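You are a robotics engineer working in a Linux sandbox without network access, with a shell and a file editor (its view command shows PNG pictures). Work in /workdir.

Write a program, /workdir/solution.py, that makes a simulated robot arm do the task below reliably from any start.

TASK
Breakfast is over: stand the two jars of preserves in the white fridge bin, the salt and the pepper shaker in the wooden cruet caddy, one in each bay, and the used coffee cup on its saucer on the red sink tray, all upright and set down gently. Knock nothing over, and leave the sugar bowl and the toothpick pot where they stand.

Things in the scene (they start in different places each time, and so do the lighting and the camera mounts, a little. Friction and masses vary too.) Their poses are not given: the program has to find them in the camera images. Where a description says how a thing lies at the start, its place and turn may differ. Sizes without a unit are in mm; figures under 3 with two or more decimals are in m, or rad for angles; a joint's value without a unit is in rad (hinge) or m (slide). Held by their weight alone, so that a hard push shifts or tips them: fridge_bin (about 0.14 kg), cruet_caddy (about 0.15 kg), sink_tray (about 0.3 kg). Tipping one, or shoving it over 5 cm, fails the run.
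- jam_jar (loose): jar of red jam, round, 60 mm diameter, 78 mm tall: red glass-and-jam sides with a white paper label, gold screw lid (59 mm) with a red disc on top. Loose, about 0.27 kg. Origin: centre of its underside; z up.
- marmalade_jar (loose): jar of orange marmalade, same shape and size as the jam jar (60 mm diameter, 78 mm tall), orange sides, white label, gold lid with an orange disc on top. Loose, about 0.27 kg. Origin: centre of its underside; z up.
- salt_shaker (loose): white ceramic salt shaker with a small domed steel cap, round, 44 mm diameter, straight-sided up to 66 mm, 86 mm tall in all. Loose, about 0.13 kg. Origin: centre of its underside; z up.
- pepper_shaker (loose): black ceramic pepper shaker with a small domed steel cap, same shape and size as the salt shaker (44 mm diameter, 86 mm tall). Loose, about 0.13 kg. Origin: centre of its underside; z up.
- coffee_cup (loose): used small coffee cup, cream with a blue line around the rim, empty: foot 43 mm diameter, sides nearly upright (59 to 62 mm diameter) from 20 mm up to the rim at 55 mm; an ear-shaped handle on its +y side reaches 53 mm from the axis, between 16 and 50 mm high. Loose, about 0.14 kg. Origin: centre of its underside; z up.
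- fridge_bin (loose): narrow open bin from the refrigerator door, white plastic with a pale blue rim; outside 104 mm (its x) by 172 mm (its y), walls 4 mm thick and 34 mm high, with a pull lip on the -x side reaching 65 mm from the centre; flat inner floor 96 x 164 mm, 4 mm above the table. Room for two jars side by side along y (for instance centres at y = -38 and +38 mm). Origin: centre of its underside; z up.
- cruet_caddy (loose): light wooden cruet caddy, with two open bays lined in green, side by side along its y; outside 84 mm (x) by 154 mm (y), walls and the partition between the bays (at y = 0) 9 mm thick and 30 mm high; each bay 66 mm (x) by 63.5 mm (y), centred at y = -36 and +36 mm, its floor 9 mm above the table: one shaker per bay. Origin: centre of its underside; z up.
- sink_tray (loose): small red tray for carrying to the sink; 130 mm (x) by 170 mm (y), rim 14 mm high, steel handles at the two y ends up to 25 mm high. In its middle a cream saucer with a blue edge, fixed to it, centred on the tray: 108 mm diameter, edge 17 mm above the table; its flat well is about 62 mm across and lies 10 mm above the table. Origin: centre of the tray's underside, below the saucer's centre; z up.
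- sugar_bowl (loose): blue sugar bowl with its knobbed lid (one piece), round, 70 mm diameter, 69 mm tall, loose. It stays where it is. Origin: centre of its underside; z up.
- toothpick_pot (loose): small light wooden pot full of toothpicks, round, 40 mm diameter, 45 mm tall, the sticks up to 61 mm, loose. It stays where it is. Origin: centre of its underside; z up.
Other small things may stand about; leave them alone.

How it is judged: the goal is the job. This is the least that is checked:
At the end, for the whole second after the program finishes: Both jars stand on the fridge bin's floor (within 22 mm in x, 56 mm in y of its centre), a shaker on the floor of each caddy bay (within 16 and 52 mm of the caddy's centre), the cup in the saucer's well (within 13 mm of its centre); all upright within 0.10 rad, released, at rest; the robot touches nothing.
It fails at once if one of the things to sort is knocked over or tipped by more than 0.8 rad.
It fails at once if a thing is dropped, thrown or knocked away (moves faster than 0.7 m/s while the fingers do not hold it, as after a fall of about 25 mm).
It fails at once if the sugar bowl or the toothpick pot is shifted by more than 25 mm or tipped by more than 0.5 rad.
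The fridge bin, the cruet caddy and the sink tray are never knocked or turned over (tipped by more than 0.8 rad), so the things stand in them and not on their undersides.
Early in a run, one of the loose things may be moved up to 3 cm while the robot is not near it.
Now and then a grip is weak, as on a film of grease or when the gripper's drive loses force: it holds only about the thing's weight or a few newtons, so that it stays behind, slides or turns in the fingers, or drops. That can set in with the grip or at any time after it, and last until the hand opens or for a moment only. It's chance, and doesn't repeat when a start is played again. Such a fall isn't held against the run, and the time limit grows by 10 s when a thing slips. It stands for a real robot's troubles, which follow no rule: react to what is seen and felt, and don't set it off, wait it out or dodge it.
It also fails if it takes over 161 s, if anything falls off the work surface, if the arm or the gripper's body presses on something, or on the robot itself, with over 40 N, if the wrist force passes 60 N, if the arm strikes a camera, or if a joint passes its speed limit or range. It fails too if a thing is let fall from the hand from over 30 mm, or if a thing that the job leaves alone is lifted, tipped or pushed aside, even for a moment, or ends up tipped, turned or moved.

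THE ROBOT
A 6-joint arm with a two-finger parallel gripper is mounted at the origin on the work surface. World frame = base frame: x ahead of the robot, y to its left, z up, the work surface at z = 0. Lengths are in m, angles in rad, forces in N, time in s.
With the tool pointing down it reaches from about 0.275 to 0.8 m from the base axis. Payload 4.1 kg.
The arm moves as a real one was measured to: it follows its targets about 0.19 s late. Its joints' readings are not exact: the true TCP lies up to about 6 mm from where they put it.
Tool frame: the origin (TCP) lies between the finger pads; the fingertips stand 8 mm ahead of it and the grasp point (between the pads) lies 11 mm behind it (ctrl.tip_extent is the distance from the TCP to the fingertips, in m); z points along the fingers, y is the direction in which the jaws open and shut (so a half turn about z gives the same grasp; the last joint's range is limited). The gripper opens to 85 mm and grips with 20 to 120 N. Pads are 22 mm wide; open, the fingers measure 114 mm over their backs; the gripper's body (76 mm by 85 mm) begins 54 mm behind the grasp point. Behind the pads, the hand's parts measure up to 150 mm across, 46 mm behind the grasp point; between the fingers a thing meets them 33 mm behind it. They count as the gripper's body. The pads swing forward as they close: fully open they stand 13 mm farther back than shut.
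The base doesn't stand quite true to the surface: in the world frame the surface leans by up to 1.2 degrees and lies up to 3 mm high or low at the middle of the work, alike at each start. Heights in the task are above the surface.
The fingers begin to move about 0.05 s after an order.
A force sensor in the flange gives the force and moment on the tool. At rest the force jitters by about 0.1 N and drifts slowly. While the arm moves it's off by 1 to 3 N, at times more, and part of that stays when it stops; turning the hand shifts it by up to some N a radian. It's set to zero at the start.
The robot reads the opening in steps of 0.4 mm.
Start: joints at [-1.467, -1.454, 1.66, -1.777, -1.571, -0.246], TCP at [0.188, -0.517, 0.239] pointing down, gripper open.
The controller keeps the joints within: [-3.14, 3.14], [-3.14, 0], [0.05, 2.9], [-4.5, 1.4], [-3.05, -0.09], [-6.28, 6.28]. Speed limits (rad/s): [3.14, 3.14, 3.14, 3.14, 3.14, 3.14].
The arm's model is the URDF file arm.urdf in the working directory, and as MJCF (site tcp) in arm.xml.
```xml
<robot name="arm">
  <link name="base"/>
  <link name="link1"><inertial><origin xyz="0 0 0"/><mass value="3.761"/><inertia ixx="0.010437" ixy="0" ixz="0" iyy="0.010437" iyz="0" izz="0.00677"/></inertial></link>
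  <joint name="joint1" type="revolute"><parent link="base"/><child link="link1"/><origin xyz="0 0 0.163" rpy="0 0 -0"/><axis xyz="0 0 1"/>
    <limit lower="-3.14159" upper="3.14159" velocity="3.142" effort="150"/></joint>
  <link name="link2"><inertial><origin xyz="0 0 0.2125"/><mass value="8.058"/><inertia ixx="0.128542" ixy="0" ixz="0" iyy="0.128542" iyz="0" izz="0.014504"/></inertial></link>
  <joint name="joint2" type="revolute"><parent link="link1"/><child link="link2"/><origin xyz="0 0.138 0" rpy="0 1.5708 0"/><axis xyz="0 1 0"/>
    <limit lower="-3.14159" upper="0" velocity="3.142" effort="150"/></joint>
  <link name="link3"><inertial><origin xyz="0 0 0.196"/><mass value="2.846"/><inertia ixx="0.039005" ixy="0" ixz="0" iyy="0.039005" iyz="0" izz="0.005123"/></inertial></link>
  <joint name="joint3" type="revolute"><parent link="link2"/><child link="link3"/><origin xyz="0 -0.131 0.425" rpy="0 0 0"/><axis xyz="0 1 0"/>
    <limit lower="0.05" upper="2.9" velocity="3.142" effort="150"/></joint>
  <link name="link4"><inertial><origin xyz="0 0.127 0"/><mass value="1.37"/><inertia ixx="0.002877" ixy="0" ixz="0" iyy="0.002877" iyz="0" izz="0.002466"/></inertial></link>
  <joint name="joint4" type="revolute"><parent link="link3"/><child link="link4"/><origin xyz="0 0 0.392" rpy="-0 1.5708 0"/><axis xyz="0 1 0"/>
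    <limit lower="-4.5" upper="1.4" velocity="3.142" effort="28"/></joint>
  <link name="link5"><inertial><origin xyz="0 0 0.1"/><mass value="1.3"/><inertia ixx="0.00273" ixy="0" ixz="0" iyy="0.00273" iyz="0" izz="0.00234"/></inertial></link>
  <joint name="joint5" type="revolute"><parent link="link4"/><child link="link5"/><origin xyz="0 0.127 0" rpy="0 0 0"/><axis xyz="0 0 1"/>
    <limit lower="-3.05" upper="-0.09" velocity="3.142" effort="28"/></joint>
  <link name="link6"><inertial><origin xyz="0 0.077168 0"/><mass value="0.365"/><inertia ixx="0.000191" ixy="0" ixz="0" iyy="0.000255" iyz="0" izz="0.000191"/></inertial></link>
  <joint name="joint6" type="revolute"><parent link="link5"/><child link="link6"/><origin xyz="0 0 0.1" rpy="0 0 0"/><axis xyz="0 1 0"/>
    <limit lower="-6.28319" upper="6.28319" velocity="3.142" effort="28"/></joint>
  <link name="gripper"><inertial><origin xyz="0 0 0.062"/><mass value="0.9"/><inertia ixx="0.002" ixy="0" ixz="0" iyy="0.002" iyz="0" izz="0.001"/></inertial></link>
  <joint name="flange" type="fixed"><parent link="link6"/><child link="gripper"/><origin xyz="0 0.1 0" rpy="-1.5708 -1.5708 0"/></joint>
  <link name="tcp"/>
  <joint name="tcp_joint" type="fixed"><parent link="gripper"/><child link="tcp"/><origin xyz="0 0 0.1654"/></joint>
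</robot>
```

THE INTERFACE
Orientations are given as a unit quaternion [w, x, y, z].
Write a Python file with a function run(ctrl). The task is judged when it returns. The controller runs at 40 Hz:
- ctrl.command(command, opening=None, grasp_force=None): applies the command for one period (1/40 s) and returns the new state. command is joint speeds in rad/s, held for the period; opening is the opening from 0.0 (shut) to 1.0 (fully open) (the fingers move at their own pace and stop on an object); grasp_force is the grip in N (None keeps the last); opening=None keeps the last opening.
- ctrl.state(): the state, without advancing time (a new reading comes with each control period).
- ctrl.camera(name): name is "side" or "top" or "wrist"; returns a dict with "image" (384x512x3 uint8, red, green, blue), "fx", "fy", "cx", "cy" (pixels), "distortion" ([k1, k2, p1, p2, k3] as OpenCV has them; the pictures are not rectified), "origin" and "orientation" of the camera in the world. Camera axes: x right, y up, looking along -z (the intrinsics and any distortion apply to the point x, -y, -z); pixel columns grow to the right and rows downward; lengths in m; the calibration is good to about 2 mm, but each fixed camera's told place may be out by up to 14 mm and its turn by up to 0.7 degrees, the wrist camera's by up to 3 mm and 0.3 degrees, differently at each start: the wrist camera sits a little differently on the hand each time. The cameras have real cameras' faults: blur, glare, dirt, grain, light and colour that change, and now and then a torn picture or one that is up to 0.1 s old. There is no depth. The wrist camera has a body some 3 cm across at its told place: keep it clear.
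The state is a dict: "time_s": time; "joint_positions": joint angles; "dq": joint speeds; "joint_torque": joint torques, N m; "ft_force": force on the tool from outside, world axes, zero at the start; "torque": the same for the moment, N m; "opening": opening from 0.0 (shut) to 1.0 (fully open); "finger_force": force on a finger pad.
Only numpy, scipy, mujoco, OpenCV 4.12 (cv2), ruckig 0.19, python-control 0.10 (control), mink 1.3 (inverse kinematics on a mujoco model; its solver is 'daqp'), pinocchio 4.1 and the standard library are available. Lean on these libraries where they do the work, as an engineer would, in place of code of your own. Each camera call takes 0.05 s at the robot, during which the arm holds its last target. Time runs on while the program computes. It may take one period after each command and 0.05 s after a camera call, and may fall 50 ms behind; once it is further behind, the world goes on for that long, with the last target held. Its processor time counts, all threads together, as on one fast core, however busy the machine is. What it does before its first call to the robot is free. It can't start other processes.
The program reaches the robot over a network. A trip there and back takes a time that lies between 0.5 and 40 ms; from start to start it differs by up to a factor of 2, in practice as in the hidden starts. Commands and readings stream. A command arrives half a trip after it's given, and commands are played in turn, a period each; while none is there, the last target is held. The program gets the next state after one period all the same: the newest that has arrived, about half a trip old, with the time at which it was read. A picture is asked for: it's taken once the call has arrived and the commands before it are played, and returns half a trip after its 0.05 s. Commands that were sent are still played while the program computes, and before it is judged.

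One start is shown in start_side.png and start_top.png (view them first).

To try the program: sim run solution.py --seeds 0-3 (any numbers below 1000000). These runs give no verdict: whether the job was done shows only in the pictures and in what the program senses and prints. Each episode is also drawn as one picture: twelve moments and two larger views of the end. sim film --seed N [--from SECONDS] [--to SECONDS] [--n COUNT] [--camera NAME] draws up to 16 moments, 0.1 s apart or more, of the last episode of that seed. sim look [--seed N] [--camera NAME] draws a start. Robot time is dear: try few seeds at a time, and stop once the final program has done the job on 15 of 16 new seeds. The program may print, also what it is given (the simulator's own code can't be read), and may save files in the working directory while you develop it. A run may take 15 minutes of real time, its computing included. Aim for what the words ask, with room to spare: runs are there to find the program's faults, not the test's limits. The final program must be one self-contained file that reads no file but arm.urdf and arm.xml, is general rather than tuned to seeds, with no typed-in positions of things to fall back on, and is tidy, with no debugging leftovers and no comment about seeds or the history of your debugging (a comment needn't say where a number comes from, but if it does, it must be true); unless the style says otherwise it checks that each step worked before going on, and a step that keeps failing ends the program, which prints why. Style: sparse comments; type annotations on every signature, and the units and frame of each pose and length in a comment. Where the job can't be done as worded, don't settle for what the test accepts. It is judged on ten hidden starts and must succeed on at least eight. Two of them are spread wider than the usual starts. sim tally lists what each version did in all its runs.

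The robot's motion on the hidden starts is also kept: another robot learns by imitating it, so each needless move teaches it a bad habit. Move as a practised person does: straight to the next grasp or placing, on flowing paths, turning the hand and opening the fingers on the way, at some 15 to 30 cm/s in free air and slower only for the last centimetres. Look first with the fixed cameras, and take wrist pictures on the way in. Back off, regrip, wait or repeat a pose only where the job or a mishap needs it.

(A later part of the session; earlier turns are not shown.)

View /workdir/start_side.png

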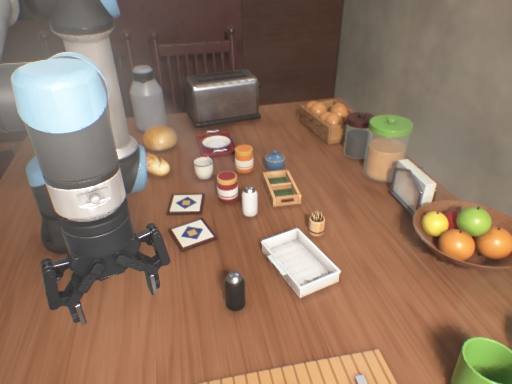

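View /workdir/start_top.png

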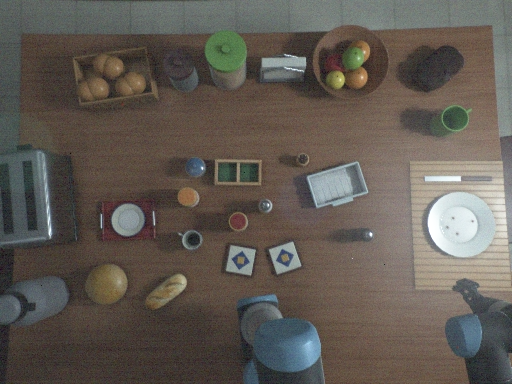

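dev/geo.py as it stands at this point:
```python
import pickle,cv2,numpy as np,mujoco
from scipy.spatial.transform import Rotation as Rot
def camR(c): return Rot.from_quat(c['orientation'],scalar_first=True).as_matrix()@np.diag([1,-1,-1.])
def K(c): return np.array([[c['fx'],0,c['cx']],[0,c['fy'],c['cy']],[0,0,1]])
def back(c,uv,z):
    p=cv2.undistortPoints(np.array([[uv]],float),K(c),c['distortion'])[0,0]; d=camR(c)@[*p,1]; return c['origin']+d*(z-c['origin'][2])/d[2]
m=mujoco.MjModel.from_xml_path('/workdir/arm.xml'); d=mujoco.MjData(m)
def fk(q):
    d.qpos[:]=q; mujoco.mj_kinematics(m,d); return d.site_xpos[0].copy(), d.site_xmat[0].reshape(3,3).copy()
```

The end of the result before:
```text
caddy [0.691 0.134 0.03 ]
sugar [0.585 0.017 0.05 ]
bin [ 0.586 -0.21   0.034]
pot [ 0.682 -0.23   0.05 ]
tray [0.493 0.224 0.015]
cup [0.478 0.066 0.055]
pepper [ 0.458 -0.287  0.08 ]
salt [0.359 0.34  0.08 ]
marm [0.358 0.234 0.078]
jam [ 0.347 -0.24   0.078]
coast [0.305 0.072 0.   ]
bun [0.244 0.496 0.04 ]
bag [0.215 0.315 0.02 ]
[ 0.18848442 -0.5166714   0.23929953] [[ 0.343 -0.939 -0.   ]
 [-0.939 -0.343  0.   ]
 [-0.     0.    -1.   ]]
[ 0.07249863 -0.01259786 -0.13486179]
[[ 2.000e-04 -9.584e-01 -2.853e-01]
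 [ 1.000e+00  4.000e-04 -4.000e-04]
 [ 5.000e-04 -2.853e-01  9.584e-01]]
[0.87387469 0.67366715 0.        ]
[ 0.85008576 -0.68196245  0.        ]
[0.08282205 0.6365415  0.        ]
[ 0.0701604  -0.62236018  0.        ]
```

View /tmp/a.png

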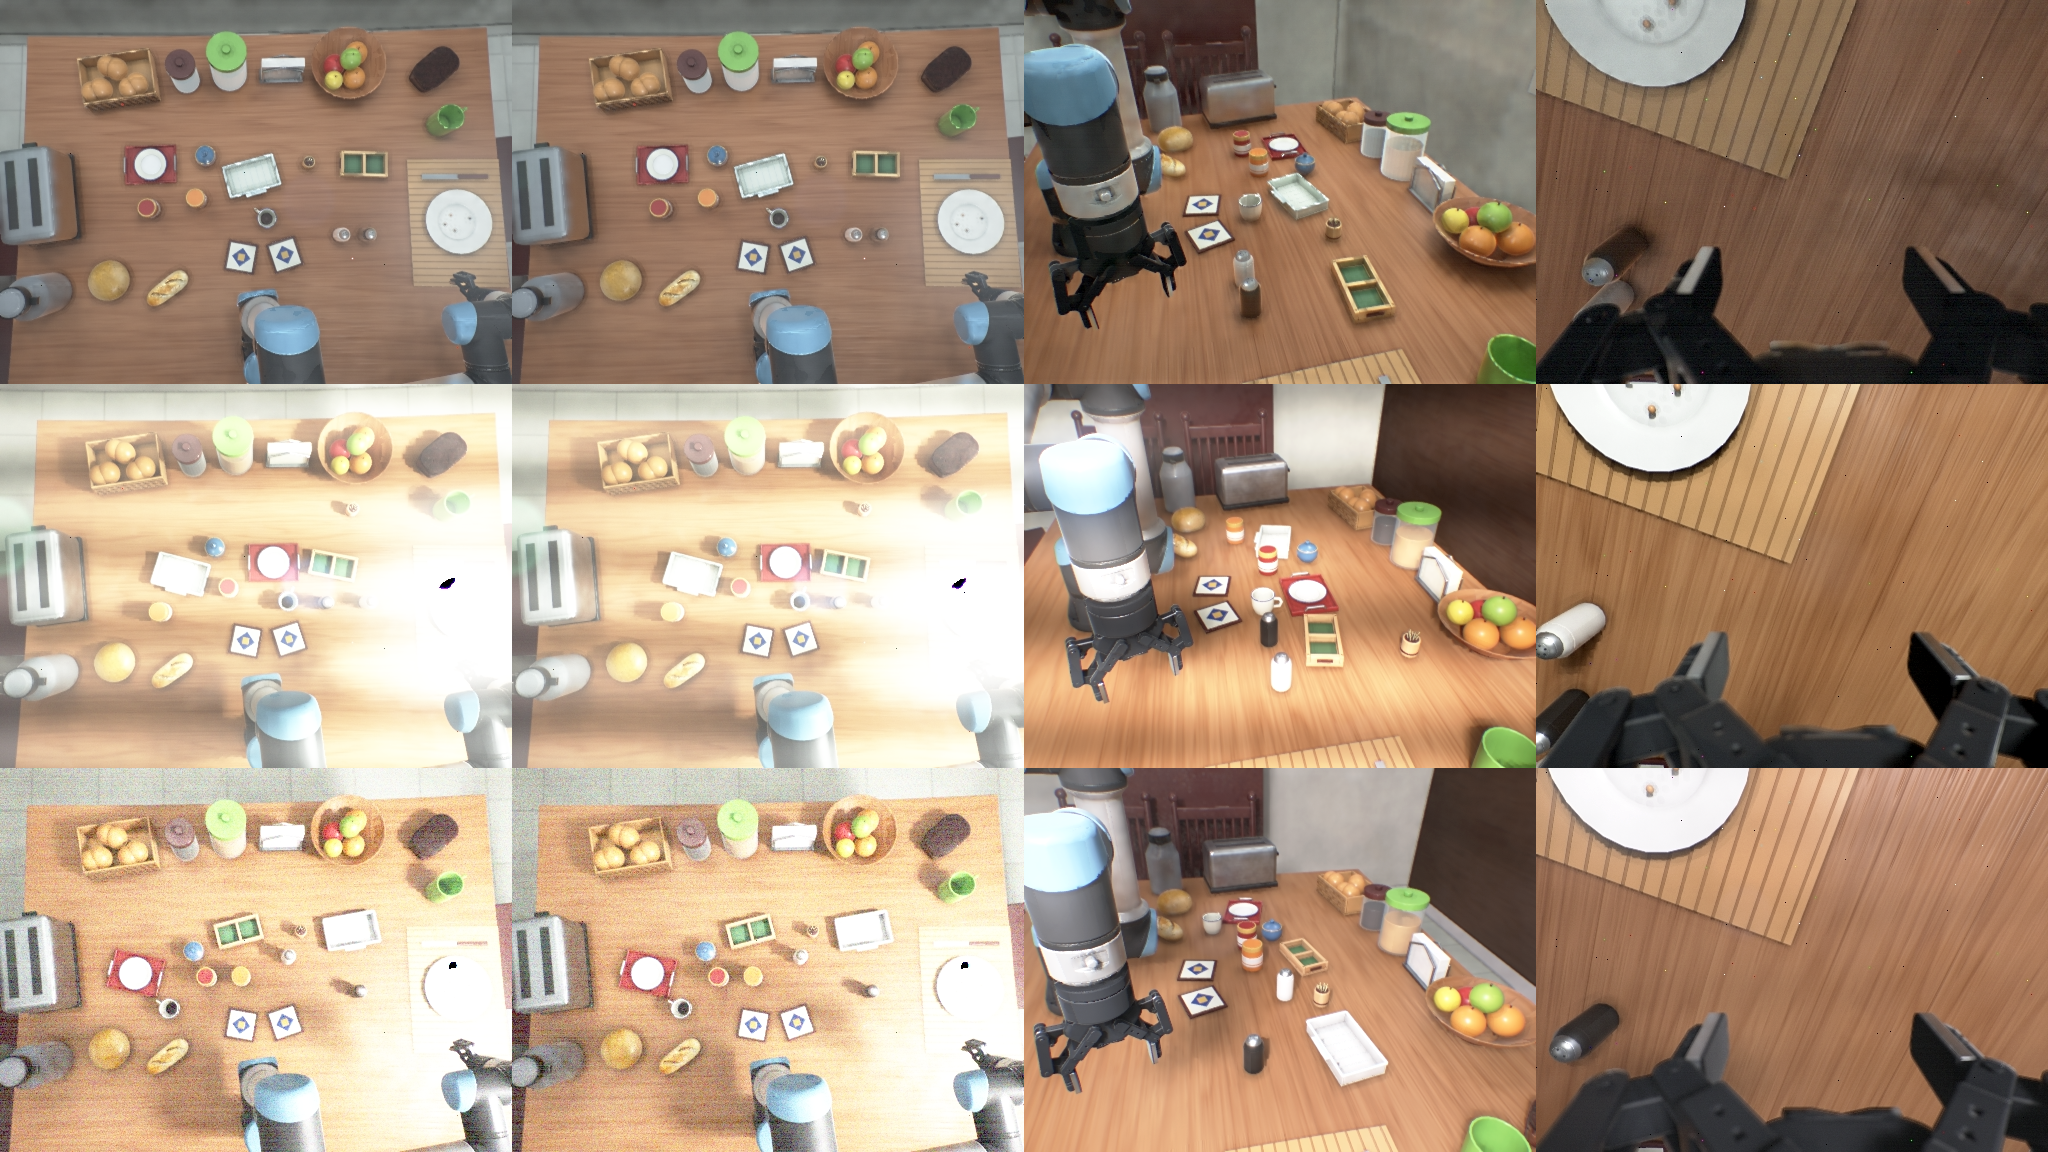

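```bash
cd /workdir; cat > dev/cap1.py <<'E'
import pickle, time, numpy as np, mujoco
from scipy.spatial.transform import Rotation as Rot
m=mujoco.MjModel.from_xml_path('arm.xml'); d=mujoco.MjData(m)
def fk(q):
    d.qpos[:]=q; mujoco.mj_kinematics(m,d); mujoco.mj_comPos(m,d); return d.site_xpos[0].copy(), d.site_xmat[0].reshape(3,3).copy()
def ik(q,x):
    c,s=np.cos(x[3]),np.sin(x[3]); Rt=np.array([[c,s,0],[s,-c,0],[0,0,-1]]); q=q.copy()
    for _ in range(3):
        p,R=fk(q); J=np.zeros((6,6)); mujoco.mj_jacSite(m,d,J[:3],J[3:],0)
        q+=np.linalg.solve(J,np.r_[x[:3]-p,Rot.from_matrix(Rt@R.T).as_rotvec()])
    return q
def run(ctrl):
    S={'q':ctrl.state()['joint_positions'].copy()}; p,R=fk(S['q']); S['x']=np.r_[p,np.arctan2(R[1,0],R[0,0])]
    log=[];pics=[]
    def step(x,**k):
        q=ik(S['q'],x); s=ctrl.command((q-S['q'])*40,**k); S['q']=q; S['x']=np.array(x); log.append((S['x'].copy(),q,s)); return s
    def snap(tag,n='wrist'):
        s0=ctrl.state(); c=ctrl.camera(n); pics.append((tag,n,c,s0,ctrl.state(),S['x'].copy()))
    def move(x,v=.25,tag=None,**k):
        a=S['x'].copy(); x=np.array(x); n=int(40*max(.6,1.5*np.linalg.norm(x[:3]-a[:3])/v,abs(x[3]-a[3])))
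        for i in range(1,n+1):
            u=i/n; step(a+(x-a)*(3*u*u-2*u**3),**k)
            if tag and i%8==0: snap(tag)
    def wait(n,**k):
        for _ in range(n): s=step(S['x'],**k)
        return s
    snap('start','top');snap('start','side')
    for n,x,y,yaw in [('jam',.347,-.24,-1.0),('pepper',.458,-.287,0),('bin',.586,-.21,0),('pot',.68,-.23,0),('sugar',.585,.017,0),('caddy',.69,.134,0),('cup',.478,.066,0),('tray',.493,.224,0),('marm',.358,.234,0),('salt',.359,.34,0)]:
        move([x,y,.14,yaw],tag='mv_'+n); wait(14); snap(n)
    move([.359,.34,.22,0]); wait(14); snap('hi')
    for o in (.8,.7,.52,.3,0):
        wait(16,opening=o); snap(f'open{o}')
    for x,y in [(.38,.46),(.64,.34),(.70,-.08),(.42,-.09),(.36,-.39),(.62,-.39)]:
        move([x,y,.13,0]); move([x,y,.03,0]); f0=wait(16)['ft_force']
        while S['x'][2]>-.01:
            s=step(S['x']-[0,0,.008/40,0])
            if s['ft_force'][2]-f0[2]>3: break
        print(fk(s['joint_positions'])[0].round(4),S['x'].round(4),s['ft_force']-f0)
        move([x,y,.13,0])
    pickle.dump((log,pics),open('/workdir/data/fly0.pkl','wb'))
E
time sim run dev/cap1.py --seeds 0
python -c "
import pickle,cv2,numpy as np
log,pics=pickle.load(open('data/fly0.pkl','rb'))
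ims=[p[2]['image'] for p in pics if p[1]=='wrist' and not p[0].startswith('mv')]
print(len(ims))
cv2.imwrite('/tmp/a.png',np.vstack([np.hstack(ims[r*4:r*4+4]) for r in range(4)])[...,::-1])
"
```

View /tmp/a.png

```text
seed 0: ran (55.83 s, 0.1 s of it while the program computed)
  peaks (forces smoothed over 0.04 s; joint_speed as a share of its limit): {'wrist_N': 31.39, 'joint_speed': 0.36}
  printed:
    [0.38   0.46   0.0175] [0.38  0.46  0.016 0.   ] [-1.76193234 -1.93215358  6.33477278]
    [0.64   0.34   0.0195] [0.64  0.34  0.018 0.   ] [-1.84983352 -1.28555202  4.96437047]
    [ 0.7    -0.08    0.0151] [ 0.7    -0.08    0.0136  0.    ] [-2.80279694  0.25916662  5.55185499]
    [ 0.42   -0.09    0.0103] [ 0.42   -0.09    0.0088  0.    ] [-5.15848286  2.04053802 13.76379587]
    [ 0.36   -0.39    0.0073] [ 0.36   -0.39    0.0058  0.    ] [0.08889023 0.8152541  3.10445906]
    [ 0.62   -0.39    0.0111] [ 0.62   -0.39    0.0096  0.    ] [-1.49747877  0.98784072  5.09378516]
seed 0 drawn, picture: /workdir/pics/film_21_0.png
1 run
16

real	2m45.221s
user	0m0.055s
sys	0m0.032s
```

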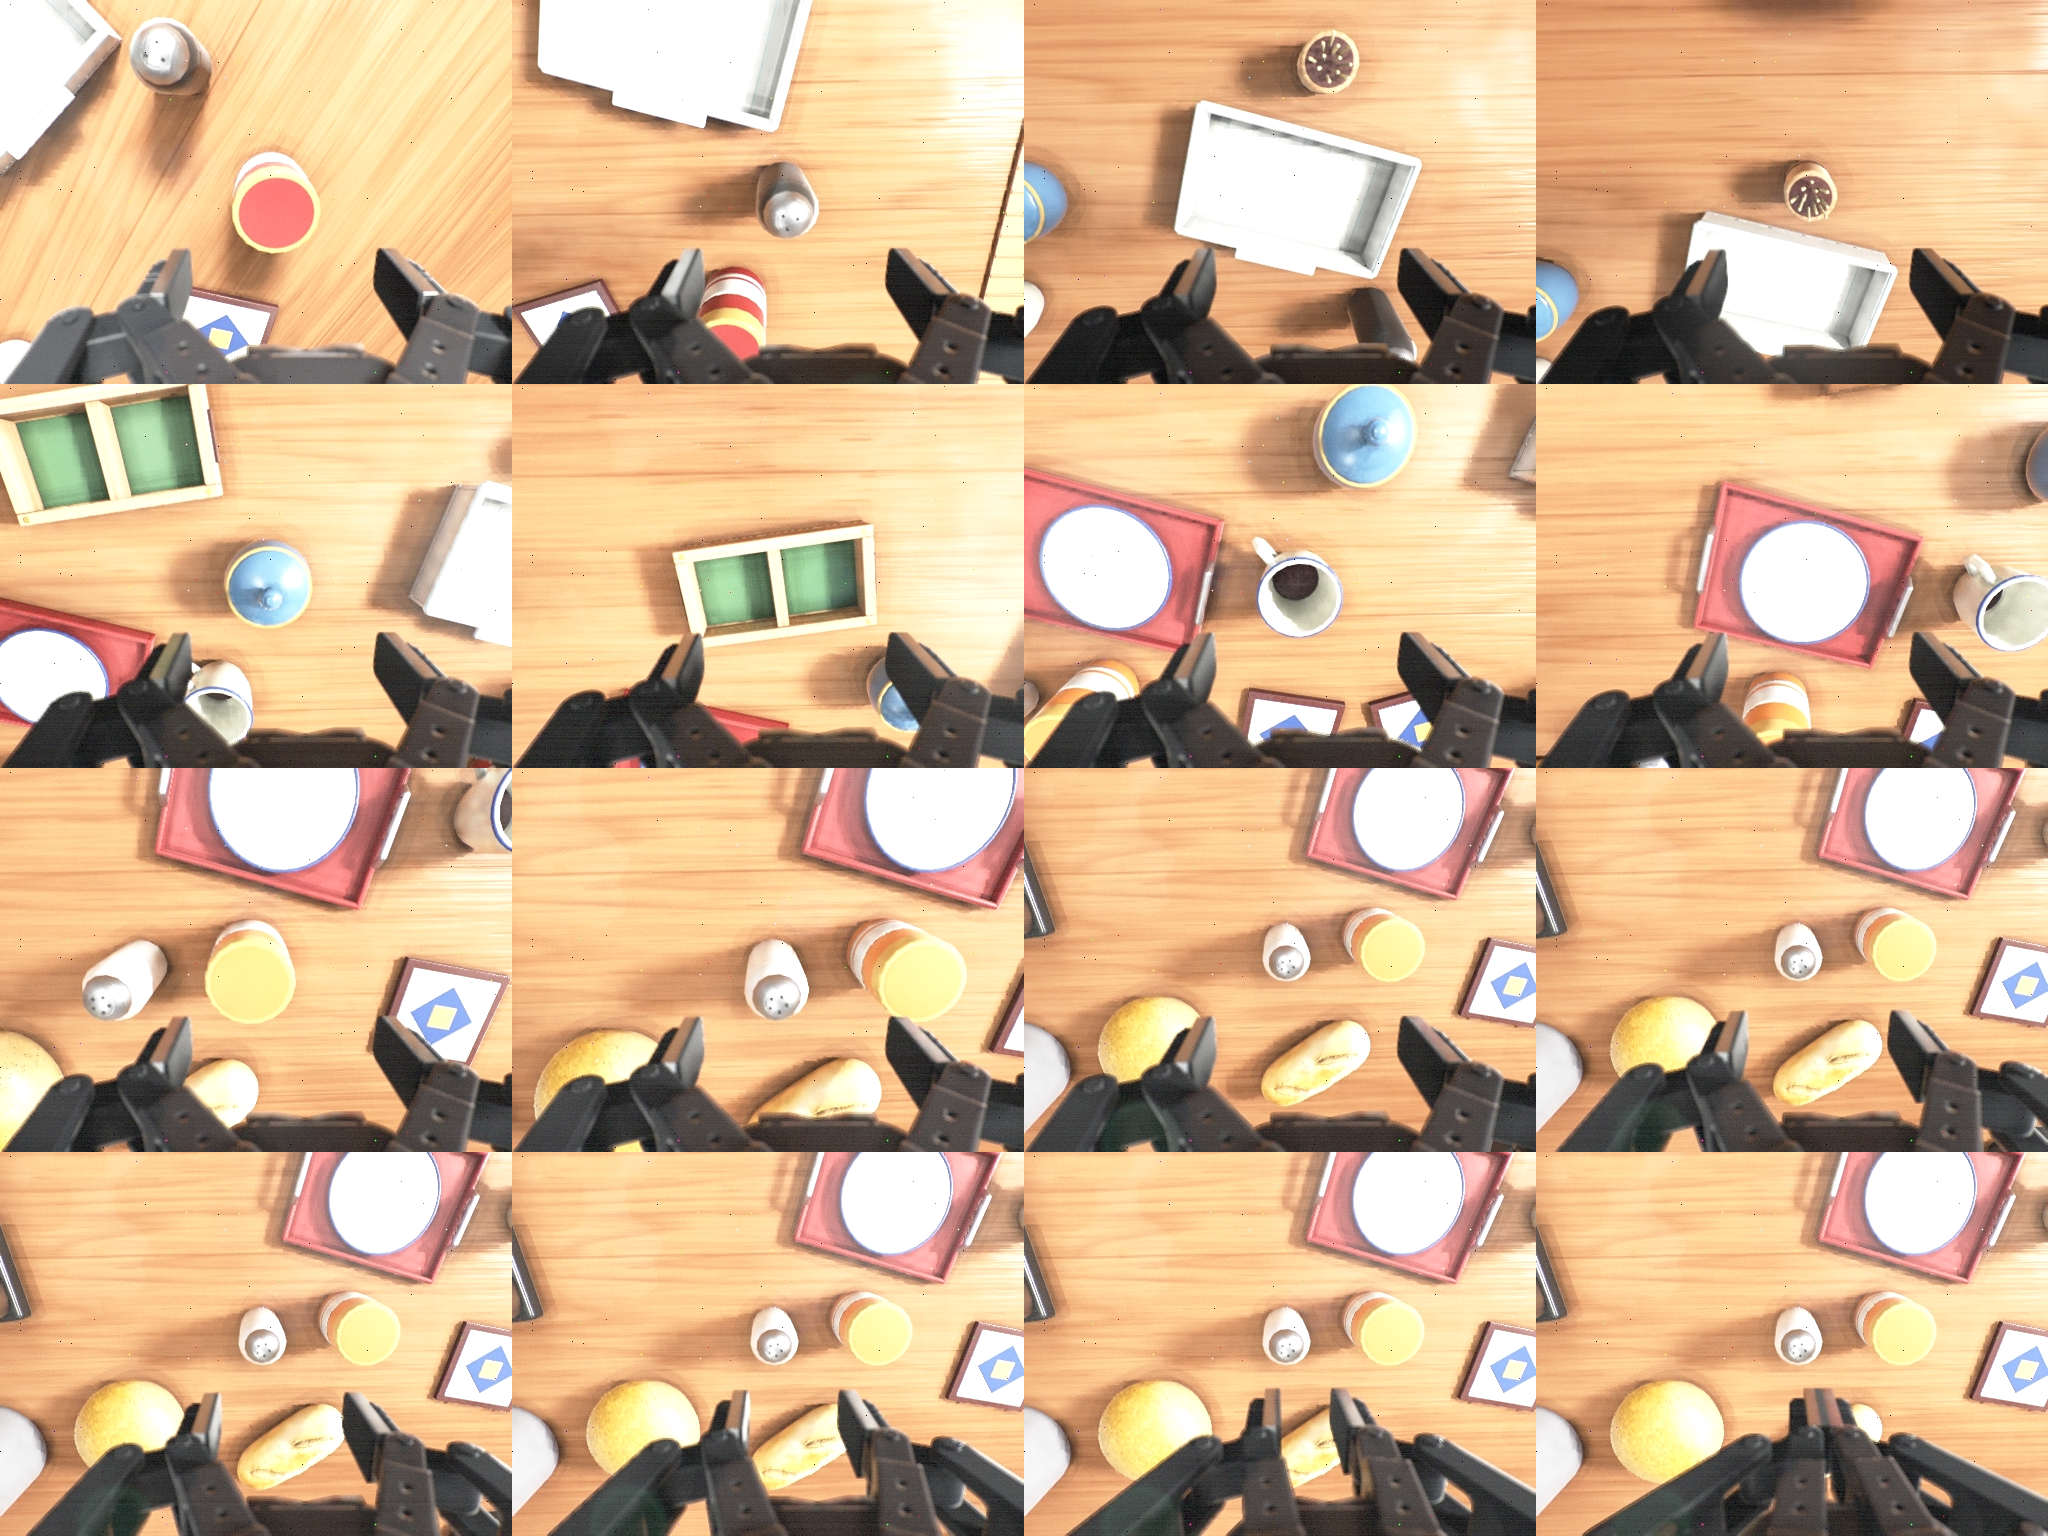

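```bash
cd /workdir; cat > dev/an.py <<'E'
import sys; sys.path.insert(0,'dev')
from geo import *
np.set_printoptions(suppress=True,linewidth=150,precision=4)
log,pics=pickle.load(open('data/fly0.pkl','rb'))
t=np.array([l[2]['time_s'] for l in log]); X=np.array([l[0] for l in log]); P=np.array([fk(l[2]['joint_positions'])[0] for l in log]); F=np.array([l[2]['ft_force'] for l in log])
Q=np.array([l[1] for l in log]); Qm=np.array([l[2]['joint_positions'] for l in log])
i0=np.argmax(F[:,2]); 
for i in range(i0-12,i0+12): print(round(t[i],3),X[i,2].round(4),P[i,2].round(4),F[i])
# FIR
s=np.where(t>33)[0][0]
A=np.stack([Q[s-k:len(Q)-k,:3].ravel() for k in range(20)],1); b=Qm[s:,:3].ravel()
from scipy.optimize import nnls
print(nnls(A,b)[0])
for p in pics[2:32]:
    c=p[2]; a=[]
    for st in p[3:5]:
        pp,R=fk(st['joint_positions']); a.append((c['origin']-pp-R@[0.0725,-0.0126,-0.13486])*1000)
    print(p[0],round(p[3]['time_s'],3),round(p[4]['time_s'],3),a[0].round(1),a[1].round(1), list(c.keys()) if p is pics[2] else '')
print([round(l[2]['opening'],2) for l in log if 0<l[2]['opening']<.99][:90])
A=np.array([[1,x-.5,y] for x,y in [(.38,.46),(.64,.34),(.70,-.08),(.42,-.09),(.36,-.39),(.62,-.39)]]); z=np.array([17.5,19.5,15.1,10.3,7.3,11.1])-8
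c=np.linalg.lstsq(A,z)[0]; print(c,A@c-z)
im=np.full((600,1800,3),255,np.uint8)
for k,col in enumerate([(255,0,0),(0,160,0),(0,0,255)]):
    cv2.polylines(im,[np.c_[t*32,300-F[:,k]*50].astype(np.int32)],False,col)
cv2.polylines(im,[np.c_[t*32,600-P[:,2]*600].astype(np.int32)],False,(0,0,0))
cv2.imwrite('/tmp/b.png',im)
ims=[p[2]['image'] for p in pics if p[0].startswith('mv')][4:20]
cv2.imwrite('/tmp/a.png',np.vstack([np.hstack(ims[r*4:r*4+4]) for r in range(3)])[...,::-1])
E
python dev/an.py
```

View /tmp/b.png

View /tmp/a.png

```text
41.108 0.0106 0.0121 [-6.1719 -2.1089  0.2171]
41.133 0.0104 0.0119 [-6.0945 -1.9918  0.2462]
41.158 0.0102 0.0116 [-5.696  -2.4954  0.2563]
41.183 0.01 0.0115 [-5.7971 -2.2442 -0.1899]
41.208 0.0098 0.0113 [-5.9016 -2.3102 -0.1556]
41.233 0.0096 0.011 [-5.7686 -2.4703 -0.1281]
41.258 0.0094 0.0108 [-5.6222 -2.2195  0.1804]
41.283 0.0092 0.0106 [-5.6358 -2.3362 -0.1178]
41.308 0.009 0.0105 [-5.9524 -2.0852  2.2182]
41.333 0.0088 0.0103 [-11.0336   0.0741  13.552 ]
41.358 0.0092 0.0102 [-15.3937   2.0672  22.4409]
41.383 0.0104 0.0102 [-18.5561   3.3603  29.8491]
41.408 0.0124 0.0102 [-20.339    4.3543  33.4436]
41.433 0.0151 0.0102 [-18.2598   3.4449  27.7953]
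41.458 0.0184 0.0104 [-11.6716   0.3262  11.609 ]
41.483 0.0222 0.0107 [-5.6843 -1.6103 -1.3601]
41.508 0.0266 0.0113 [-6.3478 -2.0056 -1.6069]
41.533 0.0314 0.0125 [-5.9706 -2.2976 -1.2451]
41.558 0.0366 0.0141 [-6.109  -2.0444 -0.7909]
41.583 0.0421 0.0163 [-5.7531 -2.9935 -1.5458]
41.608 0.0479 0.0189 [-5.2284 -2.7645 -1.5809]
41.633 0.0539 0.022 [-6.4467 -2.3756 -1.5032]
41.658 0.06 0.0256 [-6.2305 -2.3624 -1.5449]
41.683 0.0663 0.0296 [-6.6278 -2.9895 -1.6178]
[0.0437 0.     0.     0.0551 0.2116 0.0344 0.1975 0.1129 0.0506 0.     0.1471 0.0746 0.     0.     0.     0.     0.     0.     0.     0.0725]
mv_jam 0.3 0.35 [-0.  0. -0.] [-0.8 -1.4  0.6] ['image', 'fx', 'fy', 'cx', 'cy', 'distortion', 'origin', 'orientation']
mv_jam 0.55 0.6 [-0. -0. -0.] [-2.6 -4.3  1.5] 
mv_jam 0.8 0.858 [-0.  0.  0.] [-4.8 -7.8  2.7] 
mv_jam 1.058 1.108 [-0.  0.  0.] [-5.  -8.2  2.9] 
mv_jam 1.308 1.358 [-0.  0. -0.] [-5.6 -9.2  3.2] 
mv_jam 1.558 1.608 [-0.  0. -0.] [-5.7 -9.4  3.3] 
mv_jam 1.808 1.858 [-0.  0. -0.] [-5.3 -8.8  3.1] 
mv_jam 2.058 2.108 [-0. -0. -0.] [-4.4 -7.4  2.6] 
mv_jam 2.308 2.358 [-0.  0. -0.] [-3.1 -5.3  1.8] 
mv_jam 2.558 2.608 [-0.  0.  0.] [-1.4 -2.4  0.8] 
jam 2.958 3.008 [-0. -0.  0.] [-0.  -0.1  0. ] 
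mv_pepper 3.208 3.258 [-0. -0. -0.] [-3.  -0.1 -0.1] 
mv_pepper 3.458 3.517 [1.2 0.1 0. ] [-7.9 -0.6 -0.1] 
mv_pepper 3.717 3.767 [-0. -0. -0.] [-8.8 -1.3 -0.1] 
mv_pepper 3.967 4.017 [-0. -0. -0.] [-6.8 -1.5 -0. ] 
mv_pepper 4.217 4.267 [-0. -0. -0.] [-3.  -0.8  0. ] 
pepper 4.617 4.667 [-0. -0. -0.] [-0.1 -0.  -0. ] 
mv_bin 4.867 4.917 [-0.  0. -0.] [-3.  -1.8 -0. ] 
mv_bin 5.117 5.167 [-0. -0.  0.] [-7.9 -4.6 -0.1] 
mv_bin 5.367 5.417 [-0. -0.  0.] [-9.3 -5.5 -0. ] 
mv_bin 5.617 5.667 [-0. -0.  0.] [-6.7 -4.1 -0. ] 
bin 6.092 6.15 [ 0.  0. -0.] [-0.1 -0.1 -0. ] 
mv_pot 6.35 6.4 [-0. -0.  0.] [-4.4  1.  -0.1] 
mv_pot 6.6 6.65 [-0. -0. -0.] [-9.5  2.1 -0.1] 
mv_pot 6.85 6.9 [-9.9  2.1  0. ] [-16.3   3.4   0.1] 
pot 7.25 7.3 [-0. -0. -0.] [-0.2  0.  -0. ] 
mv_sugar 7.5 7.55 [-0. -0.  0.] [ 0.7 -1.9  0. ] 
mv_sugar 7.75 7.8 [-0. -0.  0.] [ 2.2 -5.7  0. ] 
mv_sugar 8.0 8.05 [-0. -0.  0.] [ 3.2 -8.6  0. ] 
mv_sugar 8.25 8.3 [-0. -0.  0.] [  3.8 -10.1   0. ] 
[0.97, 0.93, 0.9, 0.86, 0.82, 0.8, 0.8, 0.8, 0.8, 0.8, 0.8, 0.8, 0.8, 0.8, 0.8, 0.8, 0.77, 0.73, 0.7, 0.7, 0.7, 0.7, 0.7, 0.7, 0.7, 0.7, 0.7, 0.7, 0.7, 0.7, 0.7, 0.7, 0.67, 0.63, 0.59, 0.55, 0.52, 0.52, 0.52, 0.52, 0.52, 0.52, 0.52, 0.52, 0.52, 0.52, 0.52, 0.52, 0.49, 0.45, 0.41, 0.37, 0.32, 0.3, 0.3, 0.3, 0.3, 0.3, 0.3, 0.3, 0.3, 0.3, 0.3, 0.3, 0.27, 0.23, 0.19, 0.15, 0.1, 0.06, 0.01, 0.0]
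[ 5.4744 14.1529 11.6301] [-0.3742 -0.09    0.2745  0.9954 -0.3428 -0.463 ]
```

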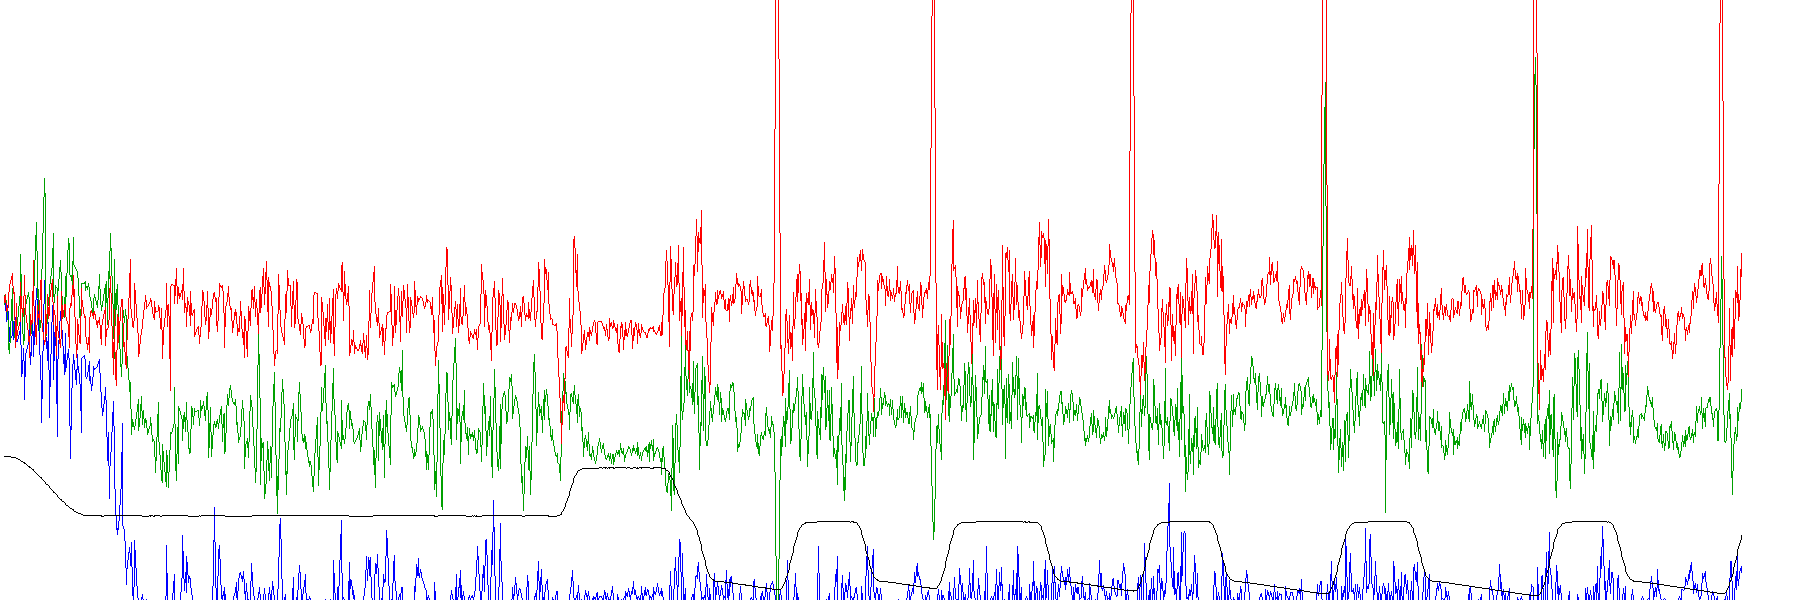

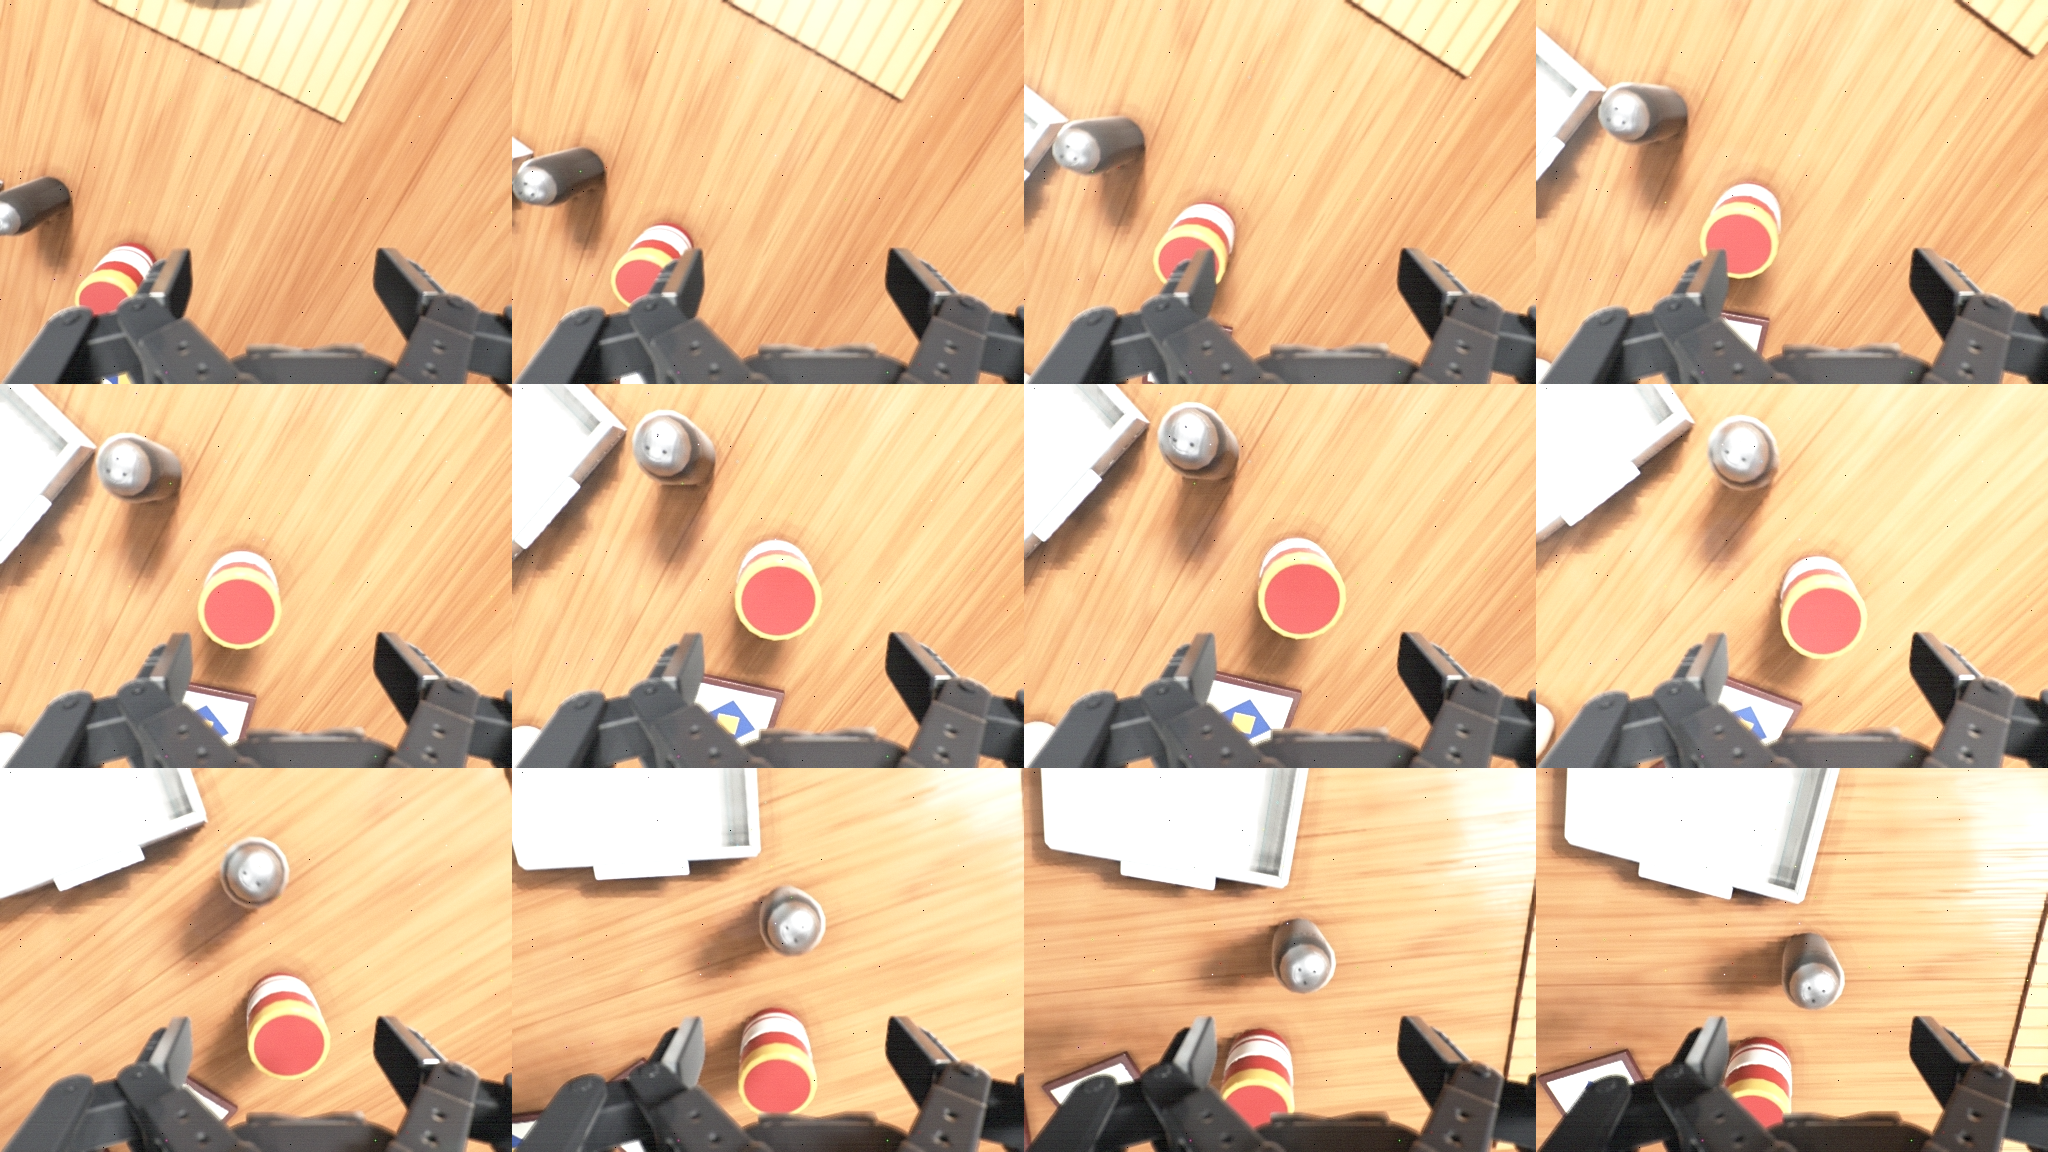

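```bash
cd /workdir; python -c "
import pickle,cv2,numpy as np
def cr(i,k,u,v,w=40):
    D=pickle.load(open(f'data/start{i}.pkl','rb')); im=np.mean([D[j][1]['image'] for j in ((1,4,6) if k else (0,3,5))],0).astype(np.uint8)
    return cv2.resize(im[v-w:v+w,u-w:u+w],(400,400),interpolation=cv2.INTER_CUBIC)
f=lambda i,U,V,w=30: cr(i,1,int(U%600/1.5+60),int(V%426/1.5+100),w)
ims=[f(3,195,735),f(2,1432,292),f(3,342,604),f(1,898,250),f(4,845,730),f(3,345,715,42),f(2,1555,275,45),f(7,1035,1120,48),f(2,1588,198),f(3,392,620),f(0,240,252),f(0,250,295)]
log,pics=pickle.load(open('data/fly0.pkl','rb'))
P={p[0]:p[2]['image'] for p in pics}
g=lambda n,u,v,w=70: cv2.resize(P[n][max(0,v-w):max(0,v-w)+2*w,u-w:u+w],(400,400),interpolation=cv2.INTER_CUBIC)
ims+=[g('salt',390,205),g('marm',125,210),g('cup',275,205),g('tray',440,215)]
cv2.imwrite('/tmp/a.png',np.vstack([np.hstack(ims[r*4:r*4+4]) for r in range(4)])[...,::-1])
"
```

View /tmp/a.png

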